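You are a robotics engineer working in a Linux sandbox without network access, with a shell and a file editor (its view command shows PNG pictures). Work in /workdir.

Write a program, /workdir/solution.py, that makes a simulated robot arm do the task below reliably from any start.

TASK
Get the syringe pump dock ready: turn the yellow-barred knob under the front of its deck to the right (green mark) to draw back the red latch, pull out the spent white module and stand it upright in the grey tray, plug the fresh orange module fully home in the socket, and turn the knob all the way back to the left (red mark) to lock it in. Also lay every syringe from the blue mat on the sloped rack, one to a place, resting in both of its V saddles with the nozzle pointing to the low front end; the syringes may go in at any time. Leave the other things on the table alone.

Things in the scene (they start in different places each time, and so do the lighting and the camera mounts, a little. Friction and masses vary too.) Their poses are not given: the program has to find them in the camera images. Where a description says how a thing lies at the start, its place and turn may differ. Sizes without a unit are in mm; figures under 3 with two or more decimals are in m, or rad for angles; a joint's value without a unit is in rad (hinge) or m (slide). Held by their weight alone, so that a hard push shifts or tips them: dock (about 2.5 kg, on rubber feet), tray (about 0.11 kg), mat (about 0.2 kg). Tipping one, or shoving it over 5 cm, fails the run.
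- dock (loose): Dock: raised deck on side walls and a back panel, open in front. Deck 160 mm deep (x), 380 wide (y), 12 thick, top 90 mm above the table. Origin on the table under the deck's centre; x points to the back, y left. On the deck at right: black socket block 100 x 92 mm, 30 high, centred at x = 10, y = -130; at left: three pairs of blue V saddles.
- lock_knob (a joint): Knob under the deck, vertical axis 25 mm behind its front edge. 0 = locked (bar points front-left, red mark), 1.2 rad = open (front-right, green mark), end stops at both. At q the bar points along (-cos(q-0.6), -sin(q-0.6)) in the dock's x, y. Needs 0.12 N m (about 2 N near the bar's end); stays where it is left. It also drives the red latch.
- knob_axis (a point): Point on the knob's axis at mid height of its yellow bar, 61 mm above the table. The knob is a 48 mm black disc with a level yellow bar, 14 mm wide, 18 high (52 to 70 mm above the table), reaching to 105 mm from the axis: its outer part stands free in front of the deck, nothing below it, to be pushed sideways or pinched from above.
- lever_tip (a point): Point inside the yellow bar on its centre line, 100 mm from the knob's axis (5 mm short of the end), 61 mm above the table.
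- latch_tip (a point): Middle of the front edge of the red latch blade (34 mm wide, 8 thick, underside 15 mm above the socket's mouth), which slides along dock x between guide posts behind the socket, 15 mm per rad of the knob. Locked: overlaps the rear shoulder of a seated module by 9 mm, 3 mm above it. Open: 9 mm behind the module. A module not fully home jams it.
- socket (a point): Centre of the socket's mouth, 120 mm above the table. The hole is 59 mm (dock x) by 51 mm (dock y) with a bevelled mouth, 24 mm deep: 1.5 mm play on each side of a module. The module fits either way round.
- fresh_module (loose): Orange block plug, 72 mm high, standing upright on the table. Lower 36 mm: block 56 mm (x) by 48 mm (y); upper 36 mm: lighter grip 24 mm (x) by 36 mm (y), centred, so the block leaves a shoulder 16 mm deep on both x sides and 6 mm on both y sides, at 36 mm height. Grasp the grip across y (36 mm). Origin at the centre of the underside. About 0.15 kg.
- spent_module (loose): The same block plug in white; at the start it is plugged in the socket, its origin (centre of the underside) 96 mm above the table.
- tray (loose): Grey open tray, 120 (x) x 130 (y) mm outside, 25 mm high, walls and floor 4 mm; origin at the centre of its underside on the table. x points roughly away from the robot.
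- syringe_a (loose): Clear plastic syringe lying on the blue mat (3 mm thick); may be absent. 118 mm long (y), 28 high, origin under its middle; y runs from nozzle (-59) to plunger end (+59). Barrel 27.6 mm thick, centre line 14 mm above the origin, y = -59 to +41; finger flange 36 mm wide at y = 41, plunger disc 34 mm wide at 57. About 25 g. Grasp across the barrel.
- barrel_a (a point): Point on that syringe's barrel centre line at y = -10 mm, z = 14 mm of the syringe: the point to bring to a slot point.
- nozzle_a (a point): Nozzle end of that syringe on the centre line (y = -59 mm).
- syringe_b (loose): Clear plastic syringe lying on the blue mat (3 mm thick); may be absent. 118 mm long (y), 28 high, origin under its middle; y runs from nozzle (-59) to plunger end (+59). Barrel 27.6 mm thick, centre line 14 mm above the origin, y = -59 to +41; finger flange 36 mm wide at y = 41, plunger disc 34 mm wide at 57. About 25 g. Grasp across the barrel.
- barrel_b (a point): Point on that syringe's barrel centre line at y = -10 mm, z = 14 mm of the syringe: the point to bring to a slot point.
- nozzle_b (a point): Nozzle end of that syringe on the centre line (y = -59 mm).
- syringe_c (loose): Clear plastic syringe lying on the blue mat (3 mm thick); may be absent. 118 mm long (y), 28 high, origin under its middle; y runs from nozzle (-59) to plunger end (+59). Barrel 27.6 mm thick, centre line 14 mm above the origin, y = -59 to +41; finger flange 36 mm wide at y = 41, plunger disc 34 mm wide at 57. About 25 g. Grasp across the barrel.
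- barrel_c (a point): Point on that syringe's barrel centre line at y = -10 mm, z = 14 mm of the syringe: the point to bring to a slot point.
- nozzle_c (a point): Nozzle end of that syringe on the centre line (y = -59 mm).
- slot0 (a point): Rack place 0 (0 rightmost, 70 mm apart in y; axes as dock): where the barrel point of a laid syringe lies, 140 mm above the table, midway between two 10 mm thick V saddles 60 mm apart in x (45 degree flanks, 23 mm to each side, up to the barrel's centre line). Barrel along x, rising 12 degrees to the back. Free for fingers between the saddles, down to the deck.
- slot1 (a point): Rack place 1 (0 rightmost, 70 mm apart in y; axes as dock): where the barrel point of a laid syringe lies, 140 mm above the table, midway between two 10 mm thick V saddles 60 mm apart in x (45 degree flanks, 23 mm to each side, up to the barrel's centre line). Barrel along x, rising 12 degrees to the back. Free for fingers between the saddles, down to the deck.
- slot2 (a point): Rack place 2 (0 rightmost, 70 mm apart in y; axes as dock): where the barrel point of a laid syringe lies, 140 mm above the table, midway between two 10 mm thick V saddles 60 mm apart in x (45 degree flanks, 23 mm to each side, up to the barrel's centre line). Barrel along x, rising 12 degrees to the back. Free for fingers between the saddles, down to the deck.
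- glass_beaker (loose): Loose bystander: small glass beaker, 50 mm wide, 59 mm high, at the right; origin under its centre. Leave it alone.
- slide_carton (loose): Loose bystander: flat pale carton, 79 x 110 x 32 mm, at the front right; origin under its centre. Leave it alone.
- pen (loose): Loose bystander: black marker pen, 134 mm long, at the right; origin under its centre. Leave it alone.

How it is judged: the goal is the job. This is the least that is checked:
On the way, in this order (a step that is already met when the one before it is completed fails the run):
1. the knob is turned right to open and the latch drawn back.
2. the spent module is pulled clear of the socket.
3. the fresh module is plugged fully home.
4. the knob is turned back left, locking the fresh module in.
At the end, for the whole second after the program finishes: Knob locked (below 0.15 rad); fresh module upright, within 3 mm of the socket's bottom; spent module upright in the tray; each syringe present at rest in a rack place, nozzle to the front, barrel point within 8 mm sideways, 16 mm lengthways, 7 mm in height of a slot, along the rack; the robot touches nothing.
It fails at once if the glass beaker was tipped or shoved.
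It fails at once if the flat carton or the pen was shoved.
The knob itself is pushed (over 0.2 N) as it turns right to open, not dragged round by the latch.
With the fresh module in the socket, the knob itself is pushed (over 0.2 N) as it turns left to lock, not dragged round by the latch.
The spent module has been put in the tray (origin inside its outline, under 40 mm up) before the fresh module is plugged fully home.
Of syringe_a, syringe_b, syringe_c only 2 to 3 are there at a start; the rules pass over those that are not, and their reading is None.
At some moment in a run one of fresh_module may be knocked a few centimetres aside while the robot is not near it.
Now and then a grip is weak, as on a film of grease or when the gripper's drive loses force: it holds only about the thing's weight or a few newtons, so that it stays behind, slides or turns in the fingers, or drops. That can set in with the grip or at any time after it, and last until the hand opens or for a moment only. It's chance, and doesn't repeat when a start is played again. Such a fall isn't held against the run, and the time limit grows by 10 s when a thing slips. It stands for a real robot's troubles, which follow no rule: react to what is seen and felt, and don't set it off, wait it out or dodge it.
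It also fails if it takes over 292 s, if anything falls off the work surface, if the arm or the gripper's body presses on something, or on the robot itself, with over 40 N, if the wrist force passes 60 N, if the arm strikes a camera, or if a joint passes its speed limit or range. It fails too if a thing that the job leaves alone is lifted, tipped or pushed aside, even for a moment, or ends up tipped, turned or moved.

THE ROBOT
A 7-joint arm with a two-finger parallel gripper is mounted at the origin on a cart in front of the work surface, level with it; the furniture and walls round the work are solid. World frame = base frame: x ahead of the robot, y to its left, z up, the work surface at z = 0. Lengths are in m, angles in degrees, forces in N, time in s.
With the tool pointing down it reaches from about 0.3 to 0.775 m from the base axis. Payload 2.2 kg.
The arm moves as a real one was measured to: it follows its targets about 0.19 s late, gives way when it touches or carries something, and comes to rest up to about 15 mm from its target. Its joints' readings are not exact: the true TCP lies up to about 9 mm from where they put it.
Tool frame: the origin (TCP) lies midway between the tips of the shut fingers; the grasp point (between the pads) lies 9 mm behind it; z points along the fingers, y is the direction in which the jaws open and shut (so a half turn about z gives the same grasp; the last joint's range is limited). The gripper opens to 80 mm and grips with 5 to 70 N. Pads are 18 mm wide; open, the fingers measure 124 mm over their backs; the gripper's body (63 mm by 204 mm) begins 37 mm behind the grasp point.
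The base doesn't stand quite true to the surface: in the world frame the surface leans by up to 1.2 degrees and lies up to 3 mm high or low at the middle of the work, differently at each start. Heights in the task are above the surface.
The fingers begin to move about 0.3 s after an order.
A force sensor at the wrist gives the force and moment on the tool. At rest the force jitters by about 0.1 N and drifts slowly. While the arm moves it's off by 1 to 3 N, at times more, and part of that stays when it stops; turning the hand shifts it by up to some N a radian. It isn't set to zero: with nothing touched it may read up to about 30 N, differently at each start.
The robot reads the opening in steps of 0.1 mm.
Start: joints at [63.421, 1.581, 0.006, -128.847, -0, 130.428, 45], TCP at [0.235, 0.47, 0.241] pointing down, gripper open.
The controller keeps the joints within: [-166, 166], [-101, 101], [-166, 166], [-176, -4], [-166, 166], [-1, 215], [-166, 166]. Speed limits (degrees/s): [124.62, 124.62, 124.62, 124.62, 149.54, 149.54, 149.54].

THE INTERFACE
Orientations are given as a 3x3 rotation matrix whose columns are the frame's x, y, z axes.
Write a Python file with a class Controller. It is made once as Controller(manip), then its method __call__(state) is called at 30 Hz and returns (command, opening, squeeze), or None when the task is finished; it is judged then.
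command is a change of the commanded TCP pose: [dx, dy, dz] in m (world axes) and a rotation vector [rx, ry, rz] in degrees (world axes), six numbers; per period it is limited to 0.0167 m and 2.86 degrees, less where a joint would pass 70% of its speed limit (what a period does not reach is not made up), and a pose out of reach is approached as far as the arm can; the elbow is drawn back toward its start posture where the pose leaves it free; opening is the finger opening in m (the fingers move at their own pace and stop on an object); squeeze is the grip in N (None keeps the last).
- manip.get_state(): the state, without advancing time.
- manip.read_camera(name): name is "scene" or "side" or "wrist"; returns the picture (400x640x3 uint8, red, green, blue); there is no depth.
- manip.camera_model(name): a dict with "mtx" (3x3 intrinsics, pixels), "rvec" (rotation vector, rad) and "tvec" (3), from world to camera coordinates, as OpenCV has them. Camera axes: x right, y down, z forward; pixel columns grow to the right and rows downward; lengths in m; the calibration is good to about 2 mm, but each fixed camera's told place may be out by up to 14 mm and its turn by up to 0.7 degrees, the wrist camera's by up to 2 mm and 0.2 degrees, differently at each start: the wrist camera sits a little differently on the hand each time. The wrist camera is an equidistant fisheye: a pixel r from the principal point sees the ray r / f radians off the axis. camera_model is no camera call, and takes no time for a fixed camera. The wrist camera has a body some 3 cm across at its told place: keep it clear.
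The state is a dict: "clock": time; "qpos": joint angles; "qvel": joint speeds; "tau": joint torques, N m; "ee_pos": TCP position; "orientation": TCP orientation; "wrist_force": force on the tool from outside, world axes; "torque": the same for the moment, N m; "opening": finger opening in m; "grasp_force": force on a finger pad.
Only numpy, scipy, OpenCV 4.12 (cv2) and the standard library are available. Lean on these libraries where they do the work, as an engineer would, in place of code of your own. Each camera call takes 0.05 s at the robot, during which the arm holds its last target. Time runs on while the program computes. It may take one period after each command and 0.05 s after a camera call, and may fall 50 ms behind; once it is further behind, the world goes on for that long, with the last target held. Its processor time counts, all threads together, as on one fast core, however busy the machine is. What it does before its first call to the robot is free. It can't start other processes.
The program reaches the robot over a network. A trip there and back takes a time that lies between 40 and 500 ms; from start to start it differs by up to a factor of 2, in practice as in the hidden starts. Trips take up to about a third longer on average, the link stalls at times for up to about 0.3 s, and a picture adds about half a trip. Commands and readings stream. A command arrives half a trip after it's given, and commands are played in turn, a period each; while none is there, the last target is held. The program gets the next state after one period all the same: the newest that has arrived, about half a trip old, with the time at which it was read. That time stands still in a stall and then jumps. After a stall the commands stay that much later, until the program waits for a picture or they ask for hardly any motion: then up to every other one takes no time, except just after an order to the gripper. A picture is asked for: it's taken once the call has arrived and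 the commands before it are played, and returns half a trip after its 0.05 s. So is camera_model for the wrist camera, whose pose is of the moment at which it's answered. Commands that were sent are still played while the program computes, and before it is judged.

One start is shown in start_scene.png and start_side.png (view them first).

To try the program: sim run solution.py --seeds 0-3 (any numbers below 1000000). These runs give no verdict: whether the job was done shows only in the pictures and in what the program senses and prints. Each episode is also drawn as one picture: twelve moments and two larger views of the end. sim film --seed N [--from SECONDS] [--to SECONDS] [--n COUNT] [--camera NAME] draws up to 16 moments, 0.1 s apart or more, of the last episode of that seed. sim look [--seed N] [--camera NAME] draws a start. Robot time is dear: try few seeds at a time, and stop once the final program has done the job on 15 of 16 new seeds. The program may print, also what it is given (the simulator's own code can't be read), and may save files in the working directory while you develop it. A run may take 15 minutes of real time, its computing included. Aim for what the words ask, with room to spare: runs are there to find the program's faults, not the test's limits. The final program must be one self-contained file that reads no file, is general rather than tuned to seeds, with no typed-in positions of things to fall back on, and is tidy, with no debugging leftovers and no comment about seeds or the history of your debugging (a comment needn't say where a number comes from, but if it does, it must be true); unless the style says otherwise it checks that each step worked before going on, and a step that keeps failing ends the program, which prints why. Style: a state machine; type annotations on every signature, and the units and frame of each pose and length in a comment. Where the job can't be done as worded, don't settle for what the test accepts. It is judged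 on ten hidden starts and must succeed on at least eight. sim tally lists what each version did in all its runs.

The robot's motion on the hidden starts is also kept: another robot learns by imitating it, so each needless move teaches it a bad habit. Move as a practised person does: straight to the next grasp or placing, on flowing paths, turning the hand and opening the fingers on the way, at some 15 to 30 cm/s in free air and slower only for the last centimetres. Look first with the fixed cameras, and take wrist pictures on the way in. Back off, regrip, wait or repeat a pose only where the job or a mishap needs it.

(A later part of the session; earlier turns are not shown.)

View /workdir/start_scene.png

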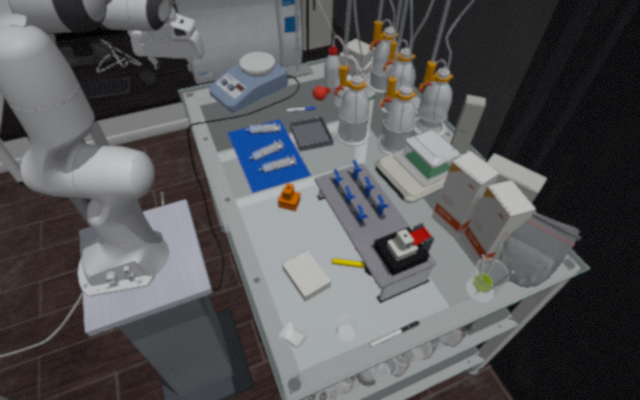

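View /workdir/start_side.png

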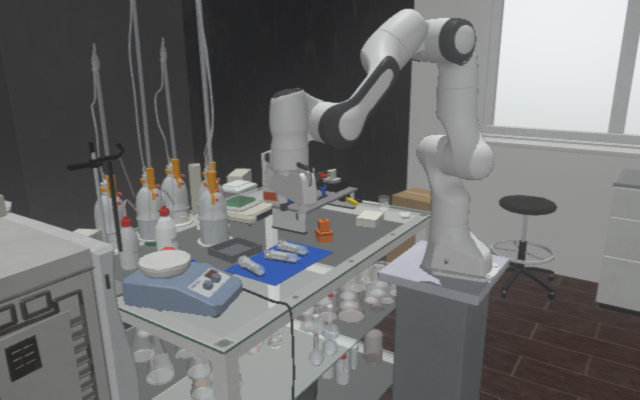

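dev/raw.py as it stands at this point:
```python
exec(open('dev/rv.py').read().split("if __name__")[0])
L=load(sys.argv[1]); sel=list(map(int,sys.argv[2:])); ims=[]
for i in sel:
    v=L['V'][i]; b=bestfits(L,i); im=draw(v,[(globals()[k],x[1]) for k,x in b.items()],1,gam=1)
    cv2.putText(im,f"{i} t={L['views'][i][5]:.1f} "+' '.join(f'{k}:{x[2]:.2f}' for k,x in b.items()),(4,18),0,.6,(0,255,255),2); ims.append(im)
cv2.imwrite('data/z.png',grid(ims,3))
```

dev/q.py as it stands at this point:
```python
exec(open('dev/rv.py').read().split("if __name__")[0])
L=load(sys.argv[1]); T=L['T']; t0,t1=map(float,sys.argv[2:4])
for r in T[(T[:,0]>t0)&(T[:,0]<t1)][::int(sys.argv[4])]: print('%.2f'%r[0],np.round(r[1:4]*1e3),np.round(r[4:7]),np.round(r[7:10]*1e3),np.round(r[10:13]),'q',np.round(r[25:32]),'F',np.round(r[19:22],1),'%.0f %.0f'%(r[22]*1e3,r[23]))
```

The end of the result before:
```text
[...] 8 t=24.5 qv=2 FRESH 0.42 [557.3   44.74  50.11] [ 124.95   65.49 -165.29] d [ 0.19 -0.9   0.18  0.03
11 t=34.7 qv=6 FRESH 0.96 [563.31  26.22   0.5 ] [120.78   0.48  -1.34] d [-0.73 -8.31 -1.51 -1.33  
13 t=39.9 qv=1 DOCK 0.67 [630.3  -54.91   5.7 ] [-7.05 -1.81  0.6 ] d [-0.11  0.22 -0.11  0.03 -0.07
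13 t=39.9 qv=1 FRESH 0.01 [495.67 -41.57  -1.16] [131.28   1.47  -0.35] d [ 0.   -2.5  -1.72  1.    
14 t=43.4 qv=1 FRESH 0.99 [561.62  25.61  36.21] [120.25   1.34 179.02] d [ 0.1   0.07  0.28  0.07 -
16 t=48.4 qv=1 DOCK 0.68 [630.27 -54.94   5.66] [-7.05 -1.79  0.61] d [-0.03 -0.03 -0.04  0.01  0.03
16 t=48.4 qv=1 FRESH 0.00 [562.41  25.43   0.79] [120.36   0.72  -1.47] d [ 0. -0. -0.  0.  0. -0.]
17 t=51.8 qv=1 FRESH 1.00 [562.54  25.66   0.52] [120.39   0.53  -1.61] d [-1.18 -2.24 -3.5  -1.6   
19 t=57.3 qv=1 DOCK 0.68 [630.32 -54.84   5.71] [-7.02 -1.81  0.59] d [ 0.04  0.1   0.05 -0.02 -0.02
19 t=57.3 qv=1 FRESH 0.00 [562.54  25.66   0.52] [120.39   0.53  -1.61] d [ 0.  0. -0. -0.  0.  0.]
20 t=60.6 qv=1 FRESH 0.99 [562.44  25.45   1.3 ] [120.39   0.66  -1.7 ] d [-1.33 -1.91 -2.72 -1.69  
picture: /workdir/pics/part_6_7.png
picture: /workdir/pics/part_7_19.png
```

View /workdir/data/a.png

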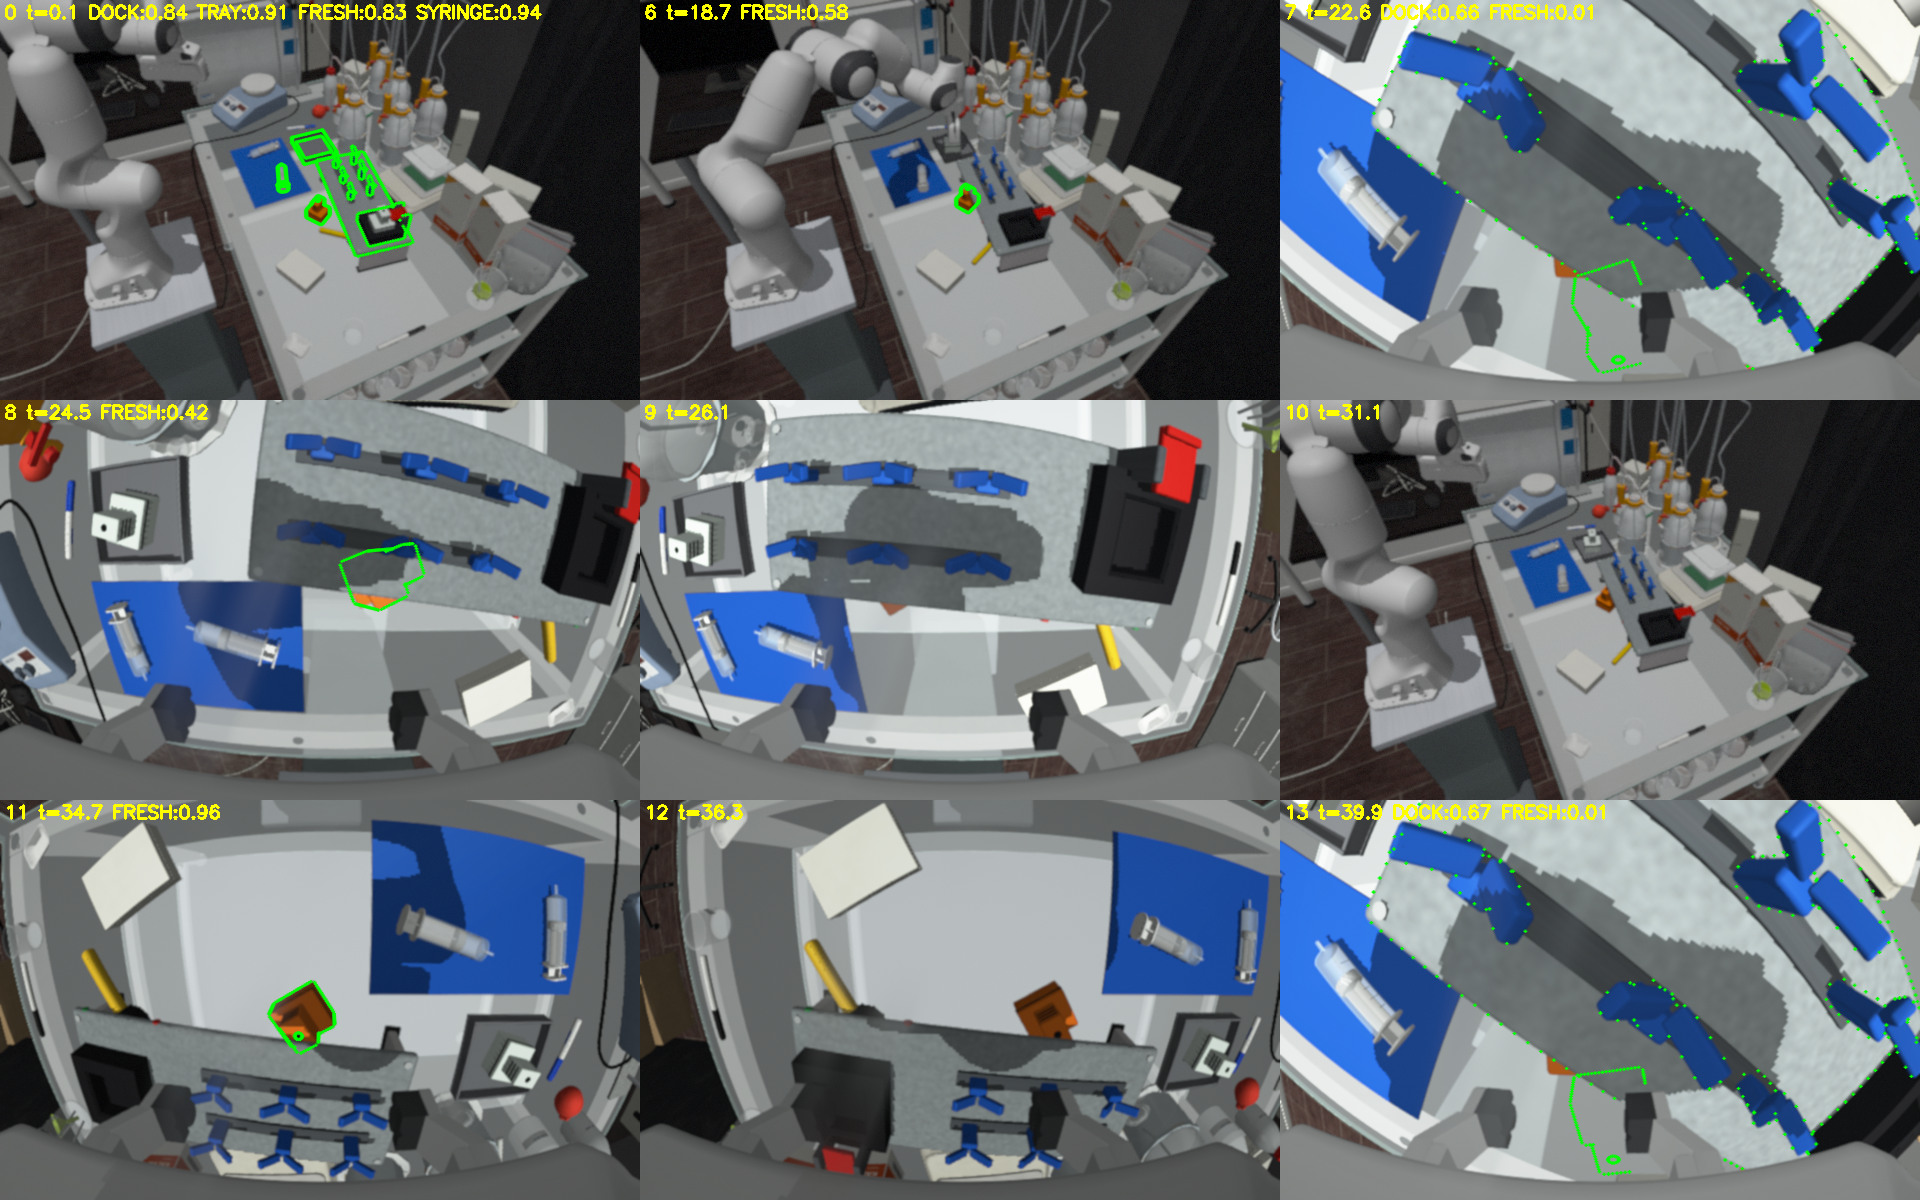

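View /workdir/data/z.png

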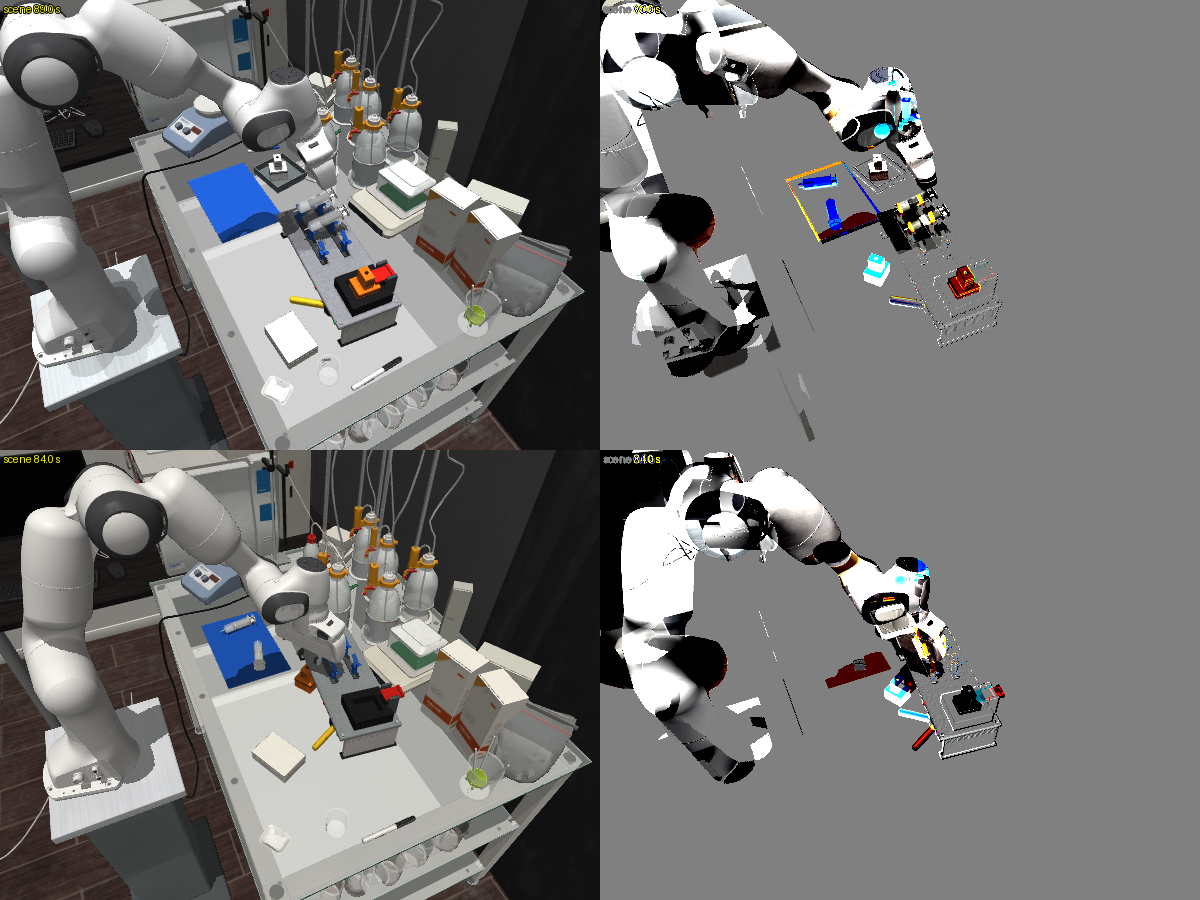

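```bash
cd /workdir && python3 dev/rv.py 221086592 | cut -c1-170 | grep -E "SYRINGE|slow"; python3 dev/q.py 221086592 43 47 8;echo; python3 dev/q.py 221086592 55.5 59.5 6; echo; python3 dev/q.py 221086592 67 71 8; echo; python3 dev/q.py 221086592 78.5 82.5 6; python3 - <<'E'
exec(open('/workdir/dev/rv.py').read().split("if __name__")[0])
L=load('221086592')
for i,v in enumerate(L['V']):
    if v.hand is not None and L['views'][i][5]>40: print(i,round(L['views'][i][5],1),end='; ')
E
sim film --seed 7 --from 40 --to 85 --n 16 --camera scene
```

```text
0 t=0.0 qv=0 SYRINGE 0.97 [408.69 184.43  17.06] [-103.41    0.08    0.  ] d [-1.99  0.93  0.06  0.    0.08  0.11]
12 t=43.7 qv=1 SYRINGE 0.94 [430.03 327.93  28.73] [-16.61  -2.02   0.52] d [ 2.61 -0.17  1.5  -0.09 -2.95 -0.32]
13 t=49.0 qv=2 SYRINGE 0.72 [425.99 146.5   36.54] [126.65  43.86 -44.62] d [-0.83  0.33  0.48 -9.76 -1.05 -0.03]
15 t=55.8 qv=3 SYRINGE 0.68 [506.3   72.31  20.06] [-9.45 -1.69 88.78] d [-1.47  3.06 -0.3   4.56 -0.46 -1.28]
16 t=61.2 qv=3 SYRINGE 0.87 [546.09 -86.06 188.09] [ -4.47 -11.69 179.78] d [ 0.72  0.71 -0.89 20.24 -0.06 -0.21]
17 t=63.1 qv=1 SYRINGE 0.87 [578.2  -84.52 151.21] [  -4.34  -12.75 -179.2 ] d [-0.52 -0.55  0.04  0.22 -0.67  0.06]
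18 t=66.9 qv=6 SYRINGE 0.81 [426.03 167.5   25.78] [-102.04    2.53    1.08] d [ 4.85  0.11  0.64 -0.12  1.54 -0.11]
19 t=72.1 qv=1 SYRINGE 0.78 [468.13 124.6   20.41] [-84.42   3.44  -5.74] d [-6.08 -0.16  0.45  0.47  1.18  0.33]
21 t=79.6 qv=1 SYRINGE 0.92 [465.61 125.34  24.92] [-84.84  -0.13  -3.4 ] d [-1.25 -2.87  4.18  2.34 -3.51 -0.71]
22 t=84.4 qv=1 SYRINGE 0.93 [566.85 -15.77 198.78] [ -4.62 -12.01 -11.42] d [-1.01 -0.11 -0.58 -7.89  0.35  0.22]
23 t=86.2 qv=0 SYRINGE 0.92 [586.28 -15.28 151.44] [ -4.42 -13.88 -10.71] d [-0.39  0.   -0.02 -0.14 -0.24  0.08]
24 t=87.6 qv=0 SYRINGE 0.93 [587.35 -15.94 151.99] [ -4.42 -14.2  -10.71] d [ 0.01  0.08 -0.08 -0.04 -0.1  -0.03]
trip 0 slow ticks [(0.0, 0.63), (4.5, 0.17), (11.7, 0.39), (18.7, 0.18), (35.2, 0.11), (39.8, 0.1), (43.3, 0.1), (50.2, 5.75), (55.5, 0.43), (60.8, 0.17), (62.9, 0.11), (
43.01 [432. 332.  78.] [-19.  -1.  -0.] [426. 322.  91.] [-18.  -1.   2.] q [  26.   20.   11. -132.   -8.  153.  105.] F [-0.3  0.5  1.3] 48 0
43.27 [432. 332.  78.] [-19.  -1.  -0.] [429. 331.  80.] [-18.  -1.   1.] q [  27.   22.    9. -130.   -8.  153.  106.] F [ 0.3 -0.1  1.3] 48 0
43.97 [428. 330.  65.] [-17.  -2.  -0.] [432. 329.  80.] [-18.  -1.   1.] q [  29.   22.    8. -130.   -8.  153.  106.] F [-0.2  0.1  0.1] 48 0
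44.24 [426. 329.  38.] [-17.  -2.  -0.] [428. 329.  73.] [-18.  -1.   0.] q [  30.   23.    7. -130.   -8.  153.  106.] F [ 0.2 -0.   0.1] 48 0
44.51 [426. 329.  25.] [-17.  -2.  -0.] [422. 328.  49.] [-17.  -1.  -1.] q [  32.   26.    5. -129.   -9.  155.  106.] F [-0.5 -0.1  1.2] 48 0
44.76 [427. 329.  20.] [-17.  -2.  -0.] [424. 327.  30.] [-17.  -1.  -1.] q [  33.   29.    4. -129.   -9.  157.  107.] F [-0.2  0.1 -0.2] 48 0
45.04 [427. 329.  20.] [-17.  -2.  -0.] [427. 329.  23.] [-17.  -2.  -0.] q [  34.   30.    3. -128.   -9.  159.  107.] F [-0.6  0.3 -0.1] 48 0
45.31 [427. 329.  20.] [-17.  -2.  -0.] [428. 330.  22.] [-17.  -2.  -0.] q [  35.   30.    3. -128.   -9.  159.  107.] F [-0.2  0.2  0.4] 35 0
45.58 [426. 329.  23.] [-17.  -2.  -0.] [428. 330.  22.] [-16.  -2.  -0.] q [  35.   30.    2. -128.   -9.  159.  107.] F [-0.4 -0.   0.6] 27 25
45.84 [427. 327.  52.] [-17.  -2.   0.] [428. 330.  22.] [-16.  -2.  -0.] q [  35.   30.    2. -128.   -9.  159.  107.] F [-0.4  0.1  1. ] 27 25
46.12 [438. 293.  99.] [-16.  -3.   0.] [433. 333.  36.] [-17.  -3.   0.] q [  35.   28.    2. -128.   -8.  159.  106.] F [-0.1  0.7  0.3] 27 25
46.38 [458. 231. 134.] [-14.  -5.   0.] [447. 314.  79.] [-16.  -4.   0.] q [  34.   22.    1. -130.   -8.  155.  103.] F [0.1 0.9 0.3] 27 25
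46.64 [480. 164. 156.] [-12.  -7.   0.] [471. 249. 123.] [-15.  -6.   0.] q [  29.   14.   -1. -134.   -8.  153.   94.] F [ 1.  1. -0.] 27 25
46.90 [503.  96. 171.] [-10.  -9.   0.] [490. 180. 147.] [-13.  -7.   0.] q [  24.    9.   -4. -138.   -8.  153.   85.] F [-0.8  1.2  0.6] 27 25

56.08 [474.  96.  68.] [ -8. -20. -24.] [471.  93.  72.] [ -8. -20. -25.] q [  21.   18.   -4. -139.  -62.  146.  130.] F [0.1 0.1 0.1] 48 0
56.28 [474.  92.  61.] [ -9. -21. -20.] [472.  94.  72.] [ -8. -20. -25.] q [  21.   18.   -4. -139.  -62.  146.  130.] F [0.1 0.1 0.2] 48 0
56.48 [475.  87.  52.] [ -9. -21. -15.] [476.  97.  69.] [ -8. -21. -22.] q [  21.   18.   -5. -139.  -65.  150.  132.] F [0.  0.4 0.4] 48 0
56.68 [477.  82.  42.] [ -9. -22. -12.] [480.  93.  59.] [ -8. -22. -18.] q [  21.   20.   -8. -139.  -70.  157.  136.] F [ 0.5 -0.6  0.2] 48 0
56.88 [483.  77.  25.] [ -9. -22. -12.] [479.  85.  49.] [ -9. -22. -14.] q [  20.   21.  -11. -139.  -76.  163.  140.] F [ 0.4 -0.7  0.3] 48 0
56.95 [486.  75.  18.] [ -9. -22. -12.] [477.  82.  46.] [ -9. -22. -13.] q [  20.   21.  -11. -139.  -78.  164.  141.] F [ 0.8 -0.3  0. ] 48 0
57.28 [487.  74.  13.] [ -9. -22. -12.] [477.  76.  26.] [-10. -21. -13.] q [  20.   25.  -12. -137.  -81.  166.  145.] F [-0.2 -1.   0.3] 48 0
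57.48 [487.  74.  13.] [ -9. -22. -12.] [480.  76.  21.] [ -9. -22. -13.] q [  20.   26.  -12. -136.  -82.  167.  146.] F [0.2 0.  0.1] 48 0
57.68 [487.  74.  13.] [ -9. -22. -12.] [485.  76.  18.] [ -9. -22. -12.] q [  20.   27.  -13. -135.  -84.  167.  148.] F [-1.2 -0.1  3.9] 48 1
57.88 [487.  74.  13.] [ -9. -22. -12.] [489.  76.  18.] [ -9. -22. -12.] q [  19.   27.  -13. -135.  -85.  168.  148.] F [-0.6  0.6  3.2] 45 1
58.08 [487.  74.  13.] [ -9. -22. -12.] [490.  75.  16.] [ -9. -22. -12.] q [  19.   28.  -13. -134.  -85.  168.  148.] F [-0.8  0.6  4.3] 27 25
58.28 [487.  74.  18.] [ -9. -22. -12.] [491.  75.  16.] [ -9. -22. -12.] q [  19.   28.  -13. -134.  -85.  168.  148.] F [-0.6  0.8  3.3] 27 25
58.48 [487.  73.  40.] [ -9. -22. -12.] [491.  75.  16.] [ -9. -22. -12.] q [  19.   28.  -13. -134.  -85.  168.  148.] F [-0.5  0.8  3.4] 27 25
58.67 [488.  70.  81.] [ -9. -22. -12.] [491.  74.  16.] [ -9. -22. -12.] q [  19.   28.  -13. -134.  -85.  168.  148.] F [-0.4  0.5  2.3] 27 24
58.88 [492.  57. 134.] [ -9. -23. -10.] [495.  75.  24.] [-10. -22. -11.] q [  18.   27.  -12. -134.  -81.  168.  145.] F [-0.1 -0.3 -1.1] 27 24
59.08 [499.  32. 179.] [-10. -25.  -8.] [503.  75.  56.] [-10. -22. -10.] q [  17.   22.  -11. -137.  -73.  167.  135.] F [ 0.9  1.2 -1.1] 27 24
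59.29 [508.   2. 198.] [-10. -27.  -5.] [511.  67. 112.] [-10. -23.  -9.] q [  14.   13.   -9. -140.  -63.  166.  123.] F [ 0.1  1.6 -2.2] 27 24
59.48 [519. -35. 198.] [-10. -30.  -2.] [517.  40. 165.] [-10. -25.  -8.] q [  11.    5.   -9. -143.  -56.  165.  111.] F [-0.4 -1.4  0.4] 27 24

67.04 [425. 180.  75.] [77. -1. -0.] [424. 180.  78.] [76. -0.  0.] q [   4.   14.   17. -145.   -9.  158.   -1.] F [0.2 0.4 0.7] 48 0
67.29 [427. 171.  52.] [78. -2. -0.] [425. 180.  78.] [76. -1. -0.] q [   5.   14.   17. -145.   -9.  158.   -2.] F [-0.1  0.5  1.1] 48 0
67.55 [427. 171.  28.] [78. -3.  0.] [430. 174.  65.] [78. -2. -1.] q [   5.   16.   15. -145.   -9.  162.   -5.] F [0.  1.1 1.4] 48 0
67.83 [427. 172.  19.] [78. -3.  0.] [424. 169.  35.] [78. -2.  0.] q [   6.   21.   13. -145.   -9.  166.   -6.] F [ 0.4 -0.3  1.2] 48 0
68.11 [427. 172.  17.] [78. -3.  0.] [423. 172.  23.] [78. -2.  0.] q [   8.   23.   11. -144.   -9.  167.   -6.] F [-0.2  0.3  0.6] 48 0
68.37 [427. 172.  17.] [78. -3.  0.] [427. 173.  19.] [78. -2.  0.] q [   9.   24.   10. -144.   -9.  168.   -6.] F [0.3 0.5 0.6] 48 0
68.63 [427. 172.  17.] [78. -3.  0.] [428. 172.  19.] [78. -2.  0.] q [  10.   24.   10. -144.   -8.  168.   -6.] F [-0.1  0.4  1.3] 27 25
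68.90 [427. 172.  29.] [78. -3. -0.] [428. 172.  19.] [78. -3.  0.] q [  10.   24.    9. -144.   -7.  168.   -7.] F [-0.9 -0.2  4.2] 27 25
69.17 [429. 168.  67.] [80. -2. -0.] [429. 172.  20.] [78. -3. -0.] q [  10.   23.    9. -143.   -6.  168.   -8.] F [-0.   0.2  0.2] 27 25
69.43 [446. 146. 114.] [91. -0. -0.] [437. 172.  45.] [79. -3. -1.] q [  10.   20.   10. -143.   -5.  165.  -11.] F [0.4 0.3 0.3] 27 25
69.71 [468. 118. 145.] [106.   2.  -0.] [451. 154.  98.] [89. -1. -1.] q [   8.   12.   10. -143.   -4.  155.  -22.] F [0.8 1.4 1.1] 27 12
69.97 [491.  88. 165.] [122.   5.  -0.] [469. 127. 137.] [102.   1.  -1.] q [   6.    7.    9. -141.   -4.  149.  -38.] F [-0.2  1.5  0.6] 31 0
70.23 [515.  57. 178.] [138.   7.  -0.] [490.  98. 158.] [117.   4.  -2.] q [   4.    6.    8. -139.   -7.  147.  -55.] F [-0.4  0.3  0.3] 22 0
70.50 [514.  58. 197.] [138.   7.  -0.] [511.  68. 172.] [132.   6.  -2.] q [   2.    6.    6. -137.   -9.  147.  -72.] F [-1.   1.4 -0.1] 1 0
70.77 [511.  54. 223.] [144.   6.  -0.] [519.  58. 183.] [137.   7.  -2.] q [   2.    5.    5. -136.   -9.  147.  -78.] F [-1.   0.9  0.2] 0 0

78.53 [469. 126. 119.] [-76.   3.  -0.] [472. 125. 159.] [-52.   3.  -1.] q [  14.    5.    1. -138.    4.  142.  108.] F [ 1.2 -3.1  0.3] 48 0
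78.73 [468. 125.  92.] [-83.   3.  -0.] [471. 124. 140.] [-66.   3.  -0.] q [  14.    7.   -0. -139.    5.  146.  121.] F [ 1.8 -2.8 -0. ] 48 0
78.94 [468. 125.  77.] [-84.   3.  -0.] [469. 123. 113.] [-77.   3.  -0.] q [  15.   11.   -1. -140.    7.  151.  131.] F [ 0.8 -2.4  1.4] 48 0
79.13 [468. 125.  77.] [-84.   3.  -0.] [467. 122.  89.] [-82.   3.  -0.] q [  15.   14.   -1. -141.    8.  154.  134.] F [ 0.5 -2.  -0.3] 48 0
79.33 [468. 125.  77.] [-84.   3.  -0.] [465. 121.  77.] [-83.   3.  -1.] q [  15.   16.   -1. -141.    8.  156.  135.] F [ 0.3 -2.2 -0.5] 48 0
79.73 [467. 127.  67.] [-85.   2.  -0.] [466. 121.  77.] [-83.   3.  -1.] q [  15.   16.   -1. -141.    8.  156.  135.] F [ 0.3 -0.1  0.4] 48 0
79.92 [465. 129.  48.] [-85.  -0.  -0.] [467. 122.  77.] [-84.   3.  -0.] q [  15.   16.   -1. -141.    8.  156.  136.] F [ 0.7 -0.2  0.6] 48 0
80.13 [465. 129.  29.] [-85.  -0.  -0.] [466. 129.  67.] [-85.   2.   0.] q [  17.   17.   -1. -141.    6.  158.  140.] F [ 0.3 -0.7  1.1] 48 0
80.33 [465. 129.  22.] [-85.  -0.  -0.] [461. 133.  47.] [-85.   1.  -0.] q [  19.   20.   -2. -140.    5.  161.  142.] F [-0.4  0.1  0.8] 48 0
80.54 [465. 129.  16.] [-85.  -0.  -0.] [461. 131.  29.] [-85.   1.  -0.] q [  19.   23.   -2. -140.    5.  163.  142.] F [-0.   0.8 -0.1] 48 0
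80.73 [465. 129.  16.] [-85.  -0.  -0.] [465. 129.  22.] [-85.   0.  -0.] q [  19.   25.   -2. -139.    4.  163.  142.] F [ 0.5 -0.1  0.5] 48 0
80.94 [465. 129.  16.] [-85.  -0.  -0.] [467. 129.  18.] [-85.  -0.  -0.] q [  19.   25.   -3. -138.    4.  164.  143.] F [0.4 0.1 0.6] 48 0
81.13 [465. 129.  16.] [-85.  -0.  -0.] [467. 129.  18.] [-85.  -0.  -0.] q [  19.   26.   -3. -138.    3.  164.  143.] F [0.2 0.1 0.5] 36 0
81.33 [465. 129.  16.] [-85.  -0.  -0.] [467. 129.  18.] [-85.  -0.  -0.] q [  19.   26.   -3. -138.    3.  164.  143.] F [0.2 0.  0.7] 27 25
81.53 [465. 129.  31.] [-85.  -0.   0.] [467. 129.  18.] [-85.  -0.  -0.] q [  19.   26.   -3. -138.    3.  164.  143.] F [ 0.3 -0.1  0.7] 27 25
81.72 [465. 129.  60.] [-85.  -0.   0.] [467. 129.  18.] [-85.  -0.   0.] q [  19.   25.   -3. -138.    3.  164.  143.] F [0.3 0.1 0.2] 27 25
81.93 [467. 126. 110.] [-83.  -0.   0.] [472. 131.  29.] [-85.  -0.   1.] q [  19.   24.   -3. -138.    3.  163.  143.] F [ 0.4 -0.3 -0.3] 27 25
82.13 [472. 120. 161.] [-80.  -1.   0.] [476. 133.  63.] [-84.   0.   0.] q [  19.   19.   -3. -138.    2.  158.  143.] F [ 0.4 -0.  -1.5] 27 25
82.33 [478. 111. 187.] [-75.  -2.   0.] [480. 131. 118.] [-83.  -0.   0.] q [  18.   11.   -3. -138.    0.  150.  143.] F [ 0.9 -0.6 -0.4] 27 25
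11 40.0; 12 43.7; 13 49.0; 14 50.4; 15 55.8; 16 61.2; 17 63.1; 18 66.9; 19 72.1; 20 73.6; 21 79.6; 22 84.4; 23 86.2; 24 87.6; picture: /workdir/pics/part_8_7.png
```

```bash
cd /workdir && python3 dev/raw.py 221086592 13 15 16 18 19 21; cp data/z.png data/a.png; sim film --seed 7 --from 56 --to 60 --n 2 --camera scene; sim film --seed 7 --from 66 --to 72 --n 2 --camera scene; python3 - <<'E'
import cv2,glob,os,numpy as np
f=sorted(glob.glob('/workdir/pics/*'),key=os.path.getmtime)[-2:]
out=[]
for n in f:
    im=cv2.imread(n); h,w=im.shape[:2]; a,b=im[:,:w//2],im[:,w//2:]
    out.append(np.hstack([a,b,np.clip((b.astype(float)-a)*4+128,0,255).astype(np.uint8)]))
cv2.imwrite('/workdir/data/z.png',np.vstack(out))
E
```

View /workdir/data/a.png

View /workdir/data/z.png

```text
picture: /workdir/pics/part_9_7.png
picture: /workdir/pics/part_10_7.png
```

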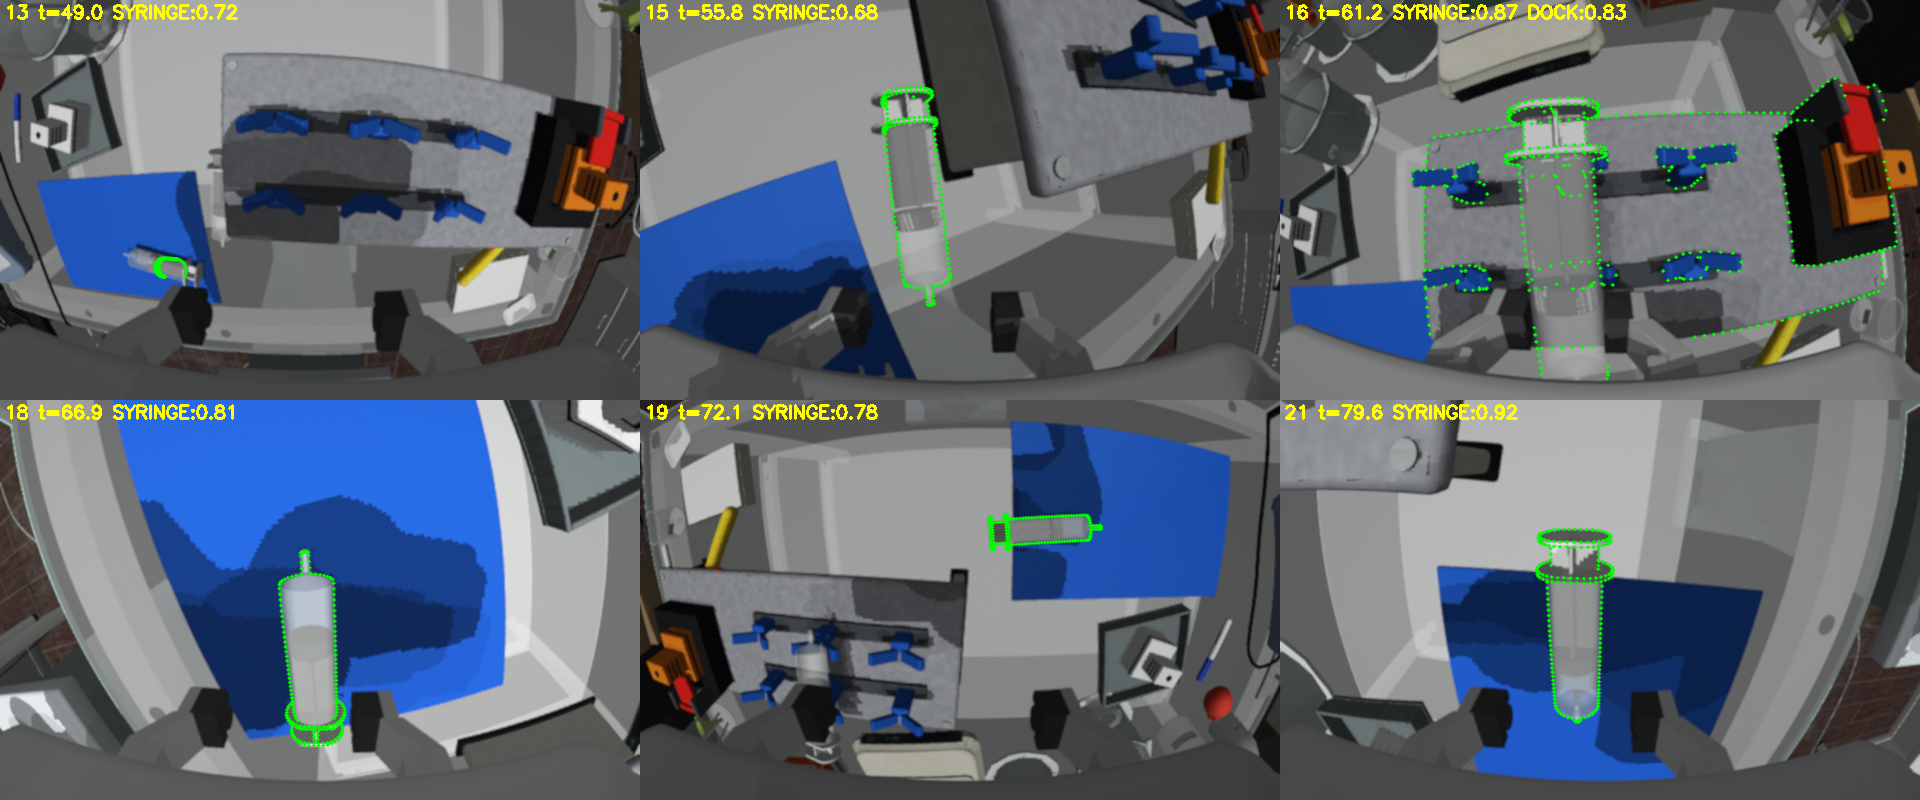

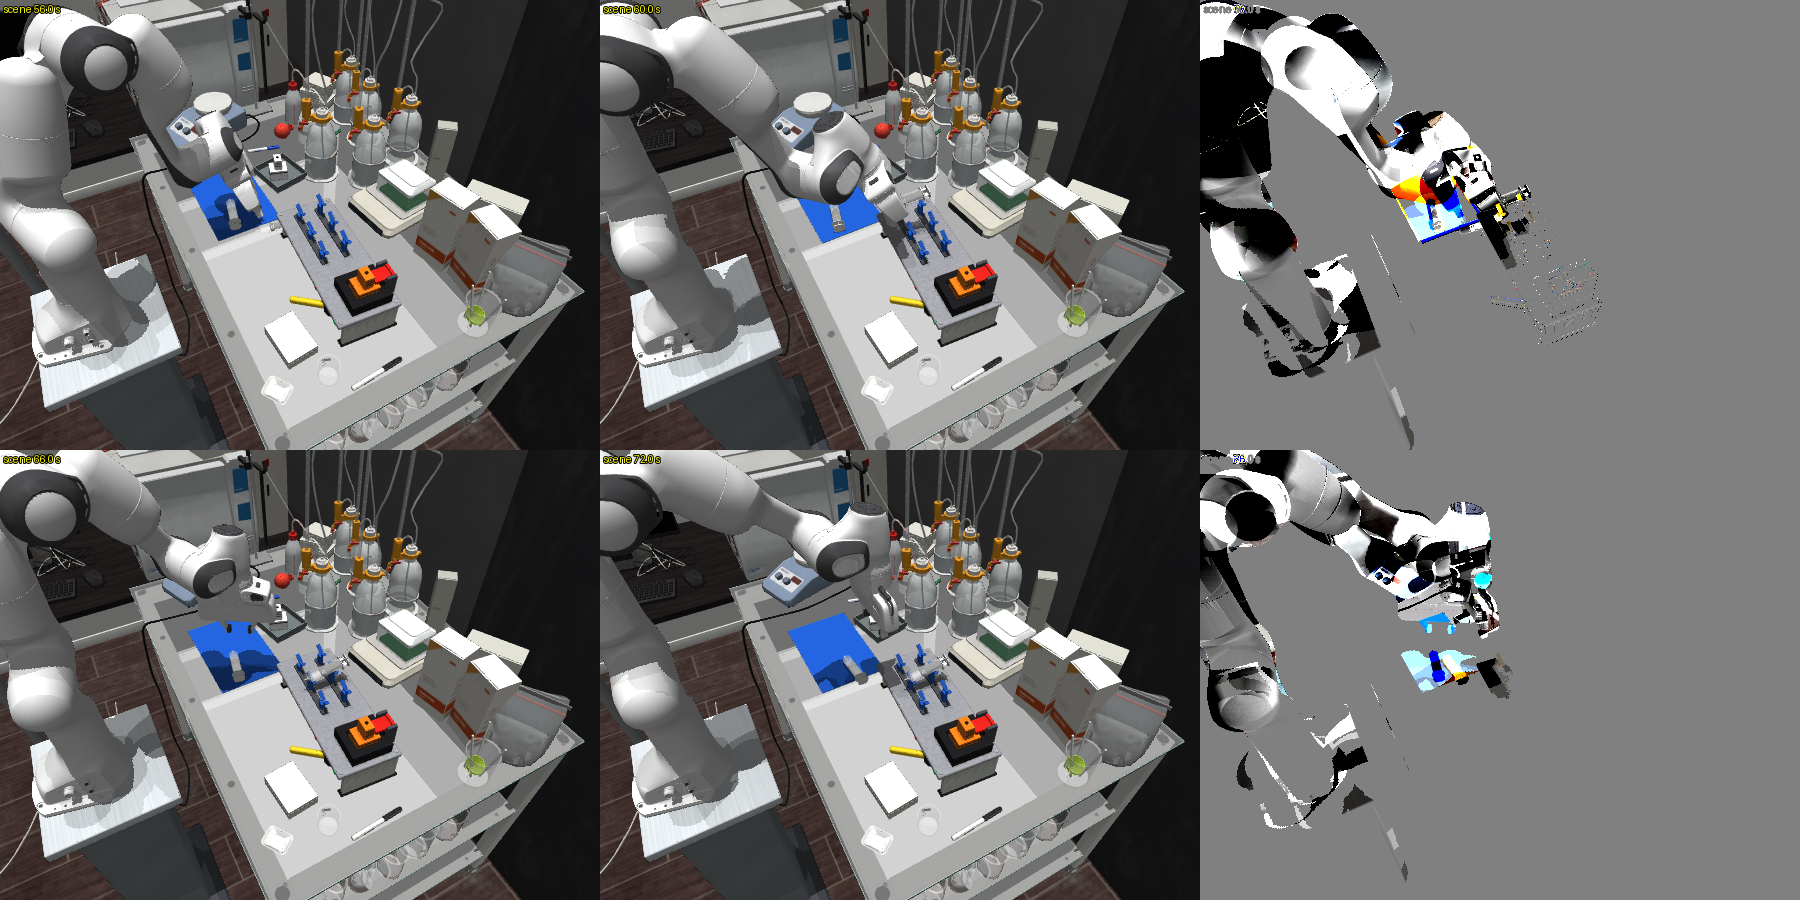

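```bash
cd /workdir && python3 dev/rv.py 221086592 27 36 | cut -c1-170 | grep -E "^(7|8|9|10) "; python3 - <<'E'
exec(open('/workdir/dev/rv.py').read().split("if __name__")[0])
L=load('221086592'); T=L['T']
for vi,t0,t1 in ((8,28.3,30.4),(9,31.8,34.5)):
    b=bestfits(L,vi); v=L['V'][vi]; grip=inv(v.hand)@b['FRESH'][1]; seat=b['DOCK'][1]@SEAT; print(vi,L['views'][vi][5],fmt(grip))
    for r in T[(T[:,0]>t0)&(T[:,0]<t1)][::4]:
        f=lambda a:(inv(seat)@hand_at(a)@grip)
        print('%.2f'%r[0],'aim',np.round(f(r[1:7])[:3,3]*1e3,1),'meas',fmt(f(r[7:13])),'bias',np.round(r[13:16]*1e3,1),'F',np.round(r[19:22],1))
b=bestfits(L,10); print(fmt(inv(b['DOCK'][1]@SEAT)@b['FRESH'][1]))
E
python3 dev/raw.py 221086592 7 8 9
```

View /workdir/data/z.png

```text
7 t=22.7 qv=4 FRESH 0.87 [389.31 -66.72   2.24] [38.3  -0.9  -0.21] d [-2.23  0.05  4.07  0.64  0.22 -1.59]
8 t=27.5 qv=3 FRESH 0.95 [ 557.8  -286.71  138.84] [-3.59 -0.79  0.25] d [-0.12 -0.23 -0.71 -0.12 -0.42  0.02]
8 t=27.5 qv=3 DOCK 0.73 [ 565.18 -156.78    2.3 ] [-4.34 -1.41  0.19] d [-0.37  0.54 -0.15  0.06 -0.01  0.08]
9 t=31.9 qv=1 FRESH 0.95 [ 566.25 -288.8   134.21] [-4.13 -2.07  0.12] d [-0.02  0.01 -0.08 -0.01 -0.07 -0.03]
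9 t=31.9 qv=1 DOCK 0.76 [ 565.87 -156.8     1.9 ] [-4.34 -1.55  0.3 ] d [ 0.68  0.03 -0.42  0.11 -0.14  0.  ]
10 t=35.4 qv=0 DOCK 0.68 [ 565.58 -156.2     2.3 ] [-4.35 -1.57  0.3 ] d [-0.33  0.58  0.41 -0.   -0.02 -0.01]
10 t=35.4 qv=0 FRESH 0.87 [ 563.08 -288.44   97.77] [-4.41 -0.55  0.34] d [-1.32 -0.57 -0.61  0.08  0.97 -0.05]
8 27.4833 [-0.51  0.23 52.25] [ -0.02   0.46 179.88]
28.32 aim [ 0.  -0.  32.7] meas [-1.58  1.89 34.01] [-0.04  0.35  0.56] bias [ 5.  -2.8 -0.1] F [-0.1  0.7  0.8]
28.46 aim [ 0.  -0.  32.2] meas [-0.43  1.44 33.09] [-0.13  0.11  0.53] bias [ 4.9 -3.  -0.1] F [-0.3  0.3  0.8]
28.59 aim [ 0. -0. 31.] meas [ 0.46  1.31 32.7 ] [-0.2  -0.07  0.53] bias [ 4.6 -3.2 -0.1] F [-0.4  0.4  0.8]
28.73 aim [ 0. -0. 30.] meas [ 1.03  1.44 32.36] [-0.25 -0.18  0.57] bias [ 4.3 -3.5 -0.1] F [-0.4  0.3  0.6]
28.86 aim [ 0.  -0.  29.5] meas [ 1.31  1.53 31.87] [-0.26 -0.23  0.59] bias [ 4.  -3.7 -0.1] F [-0.2  0.3  0.8]
28.99 aim [ 0.  -0.  28.6] meas [ 1.35  1.18 30.96] [-0.22 -0.21  0.49] bias [ 3.6 -3.9 -0.1] F [-0.3  0.1  0.9]
29.12 aim [ 0.  -0.  27.3] meas [ 1.21  0.67 29.98] [-0.16 -0.13  0.34] bias [ 3.3 -3.8 -0.1] F [-0.1  0.3  0.9]
29.26 aim [ 0.  -0.  25.4] meas [ 1.05  0.19 29.26] [-0.1  -0.06  0.19] bias [ 3.1 -3.8 -0.1] F [-0.1  0.4  0.8]
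29.40 aim [ 0.  -0.  22.6] meas [ 1.03 -0.16 28.47] [-0.06 -0.02  0.08] bias [ 2.8 -3.6 -0.1] F [-0.1  0.2  0.9]
29.52 aim [ 0.  -0.  17.9] meas [ 1.14 -0.33 27.48] [-0.03 -0.01  0.03] bias [ 2.5 -3.5 -0.1] F [0.  0.6 1.1]
29.66 aim [ 0.  -0.  13.3] meas [ 1.33 -0.52 25.63] [-0.01 -0.01 -0.01] bias [ 2.1 -3.3 -0.1] F [-0.4 -0.   1. ]
29.79 aim [ 0.  -0.   8.6] meas [ 1.77 -0.82 23.33] [-0.01 -0.07 -0.05] bias [ 1.8 -3.1 -0.1] F [-0.8  0.4  2.9]
29.93 aim [ 0.  -0.   3.9] meas [ 2.73 -1.24 23.35] [-0.   -0.28 -0.1 ] bias [ 1.8 -3.1 -0.1] F [-1.2  0.5  4.8]
30.06 aim [ 0.  -0.   1.6] meas [ 3.33 -1.45 23.19] [-0.02 -0.42 -0.1 ] bias [ 1.8 -3.1 -0.1] F [-1.7  0.9  7.4]
30.19 aim [ 0.  -0.   1.6] meas [ 3.76 -1.47 23.01] [-0.05 -0.55 -0.1 ] bias [ 1.8 -3.1 -0.1] F [-2.7  1.2  9.9]
30.33 aim [ 4.2 -1.5 23.4] meas [ 4.24 -1.48 22.91] [-0.08 -0.68 -0.11] bias [ 1.7 -3.  -0.1] F [-3.4  1.6 12.3]
9 31.8667 [-0.52  0.22 52.33] [  0.     0.53 179.86]
31.90 aim [ 0.9 -0.8 42.8] meas [ 3.81 -0.89 37.09] [ 0.22 -0.49 -0.18] bias [-3.2  0.  -0. ] F [-0.  -0.1  0.1]
32.03 aim [ 1.  -0.9 39.7] meas [ 3.76 -0.94 37.09] [ 0.22 -0.49 -0.18] bias [-4.2  0.2 -0. ] F [-0.   0.   0.1]
32.17 aim [ 1.1 -0.9 36.7] meas [ 3.04 -0.86 36.87] [ 0.16 -0.35 -0.12] bias [-4.5  0.2 -0. ] F [-0.   0.2  0.1]
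32.30 aim [ 1.1 -0.9 34. ] meas [ 2.23 -1.   36.64] [ 0.08 -0.22 -0.07] bias [-4.5  0.2 -0. ] F [ 0.   0.1 -0. ]
32.42 aim [ 1.1 -0.9 31.4] meas [ 1.73 -1.1  36.28] [ 0.04 -0.16 -0.04] bias [-4.7  0.3 -0. ] F [ 0.  -0.1  0.2]
32.57 aim [ 1.1 -0.9 28.5] meas [ 0.71 -0.72 34.63] [0.03 0.   0.03] bias [-4.5  0.2 -0. ] F [-0.2  0.4  0. ]
32.71 aim [ 1.1 -0.9 26.4] meas [-0.31 -0.2  32.08] [0.01 0.23 0.12] bias [-4.  -0.1 -0. ] F [-0.1  0.   0.3]
32.83 aim [ 1.1 -0.9 25.8] meas [-1.1   0.14 29.67] [0.   0.44 0.2 ] bias [-3.4 -0.5 -0. ] F [-0.  -0.1 -0.1]
32.97 aim [ 1.1 -0.9 25.3] meas [-1.98  0.44 27.05] [-0.    0.67  0.28] bias [-2.7 -0.8 -0. ] F [0.  0.2 0.1]
33.10 aim [ 1.1 -0.9 24.8] meas [-2.42  0.51 25.85] [-0.01  0.77  0.32] bias [-1.9 -1.2 -0. ] F [-0.1  0.2  0.2]
33.23 aim [ 1.1 -0.9 24.2] meas [-2.5   0.48 25.65] [-0.01  0.78  0.33] bias [-1.2 -1.6 -0. ] F [-0.  -0.   0.2]
33.37 aim [ 1.1 -0.9 21.6] meas [-2.46  0.46 25.64] [-0.01  0.78  0.33] bias [-0.5 -1.9 -0. ] F [ 0.  -0.   0.2]
33.50 aim [ 1.1 -0.9 17. ] meas [-1.71  0.18 25.49] [-0.01  0.63  0.26] bias [ 0.  -2.2 -0. ] F [ 0.3 -0.1  0.1]
33.62 aim [ 1.1 -0.9 12.3] meas [-0.63 -0.27 24.61] [-0.01  0.43  0.16] bias [ 0.2 -2.2 -0. ] F [-0.1 -0.1  0.3]
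33.77 aim [ 1.1 -0.9  7.6] meas [ 0.64 -0.81 21.13] [-0.01  0.23  0.07] bias [ 0.1 -2.1 -0. ] F [-0.2 -0.   0.5]
33.88 aim [ 1.1 -0.9  3. ] meas [ 0.6  -1.1  16.64] [-0.03  0.24  0.05] bias [ 0.1 -2.1 -0. ] F [-1.   0.   0.8]
34.03 aim [ 1.1 -0.9 -1.7] meas [ 0.52 -1.08 10.63] [-0.03  0.25  0.04] bias [ 0.1 -2.1 -0. ] F [-0.7  0.2 -0.2]
34.17 aim [ 1.1 -0.9 -6.4] meas [ 0.47 -1.03  5.49] [-0.03  0.26  0.04] bias [ 0.1 -2.1 -0. ] F [-0.5  0.2  0.4]
34.30 aim [  1.1  -0.9 -11. ] meas [ 0.41 -0.98  1.22] [-0.03  0.27  0.04] bias [ 0.1 -2.1 -0. ] F [-0.6  0.1  0.5]
34.43 aim [  1.1  -0.9 -15.7] meas [ 0.64 -1.    0.2 ] [-0.04  0.23  0.02] bias [ 0.1 -2.1 -0. ] F [-3.4  1.8  6.9]
[ 0.17 -1.54 -0.08] [-0.07  1.03  0.04]
```

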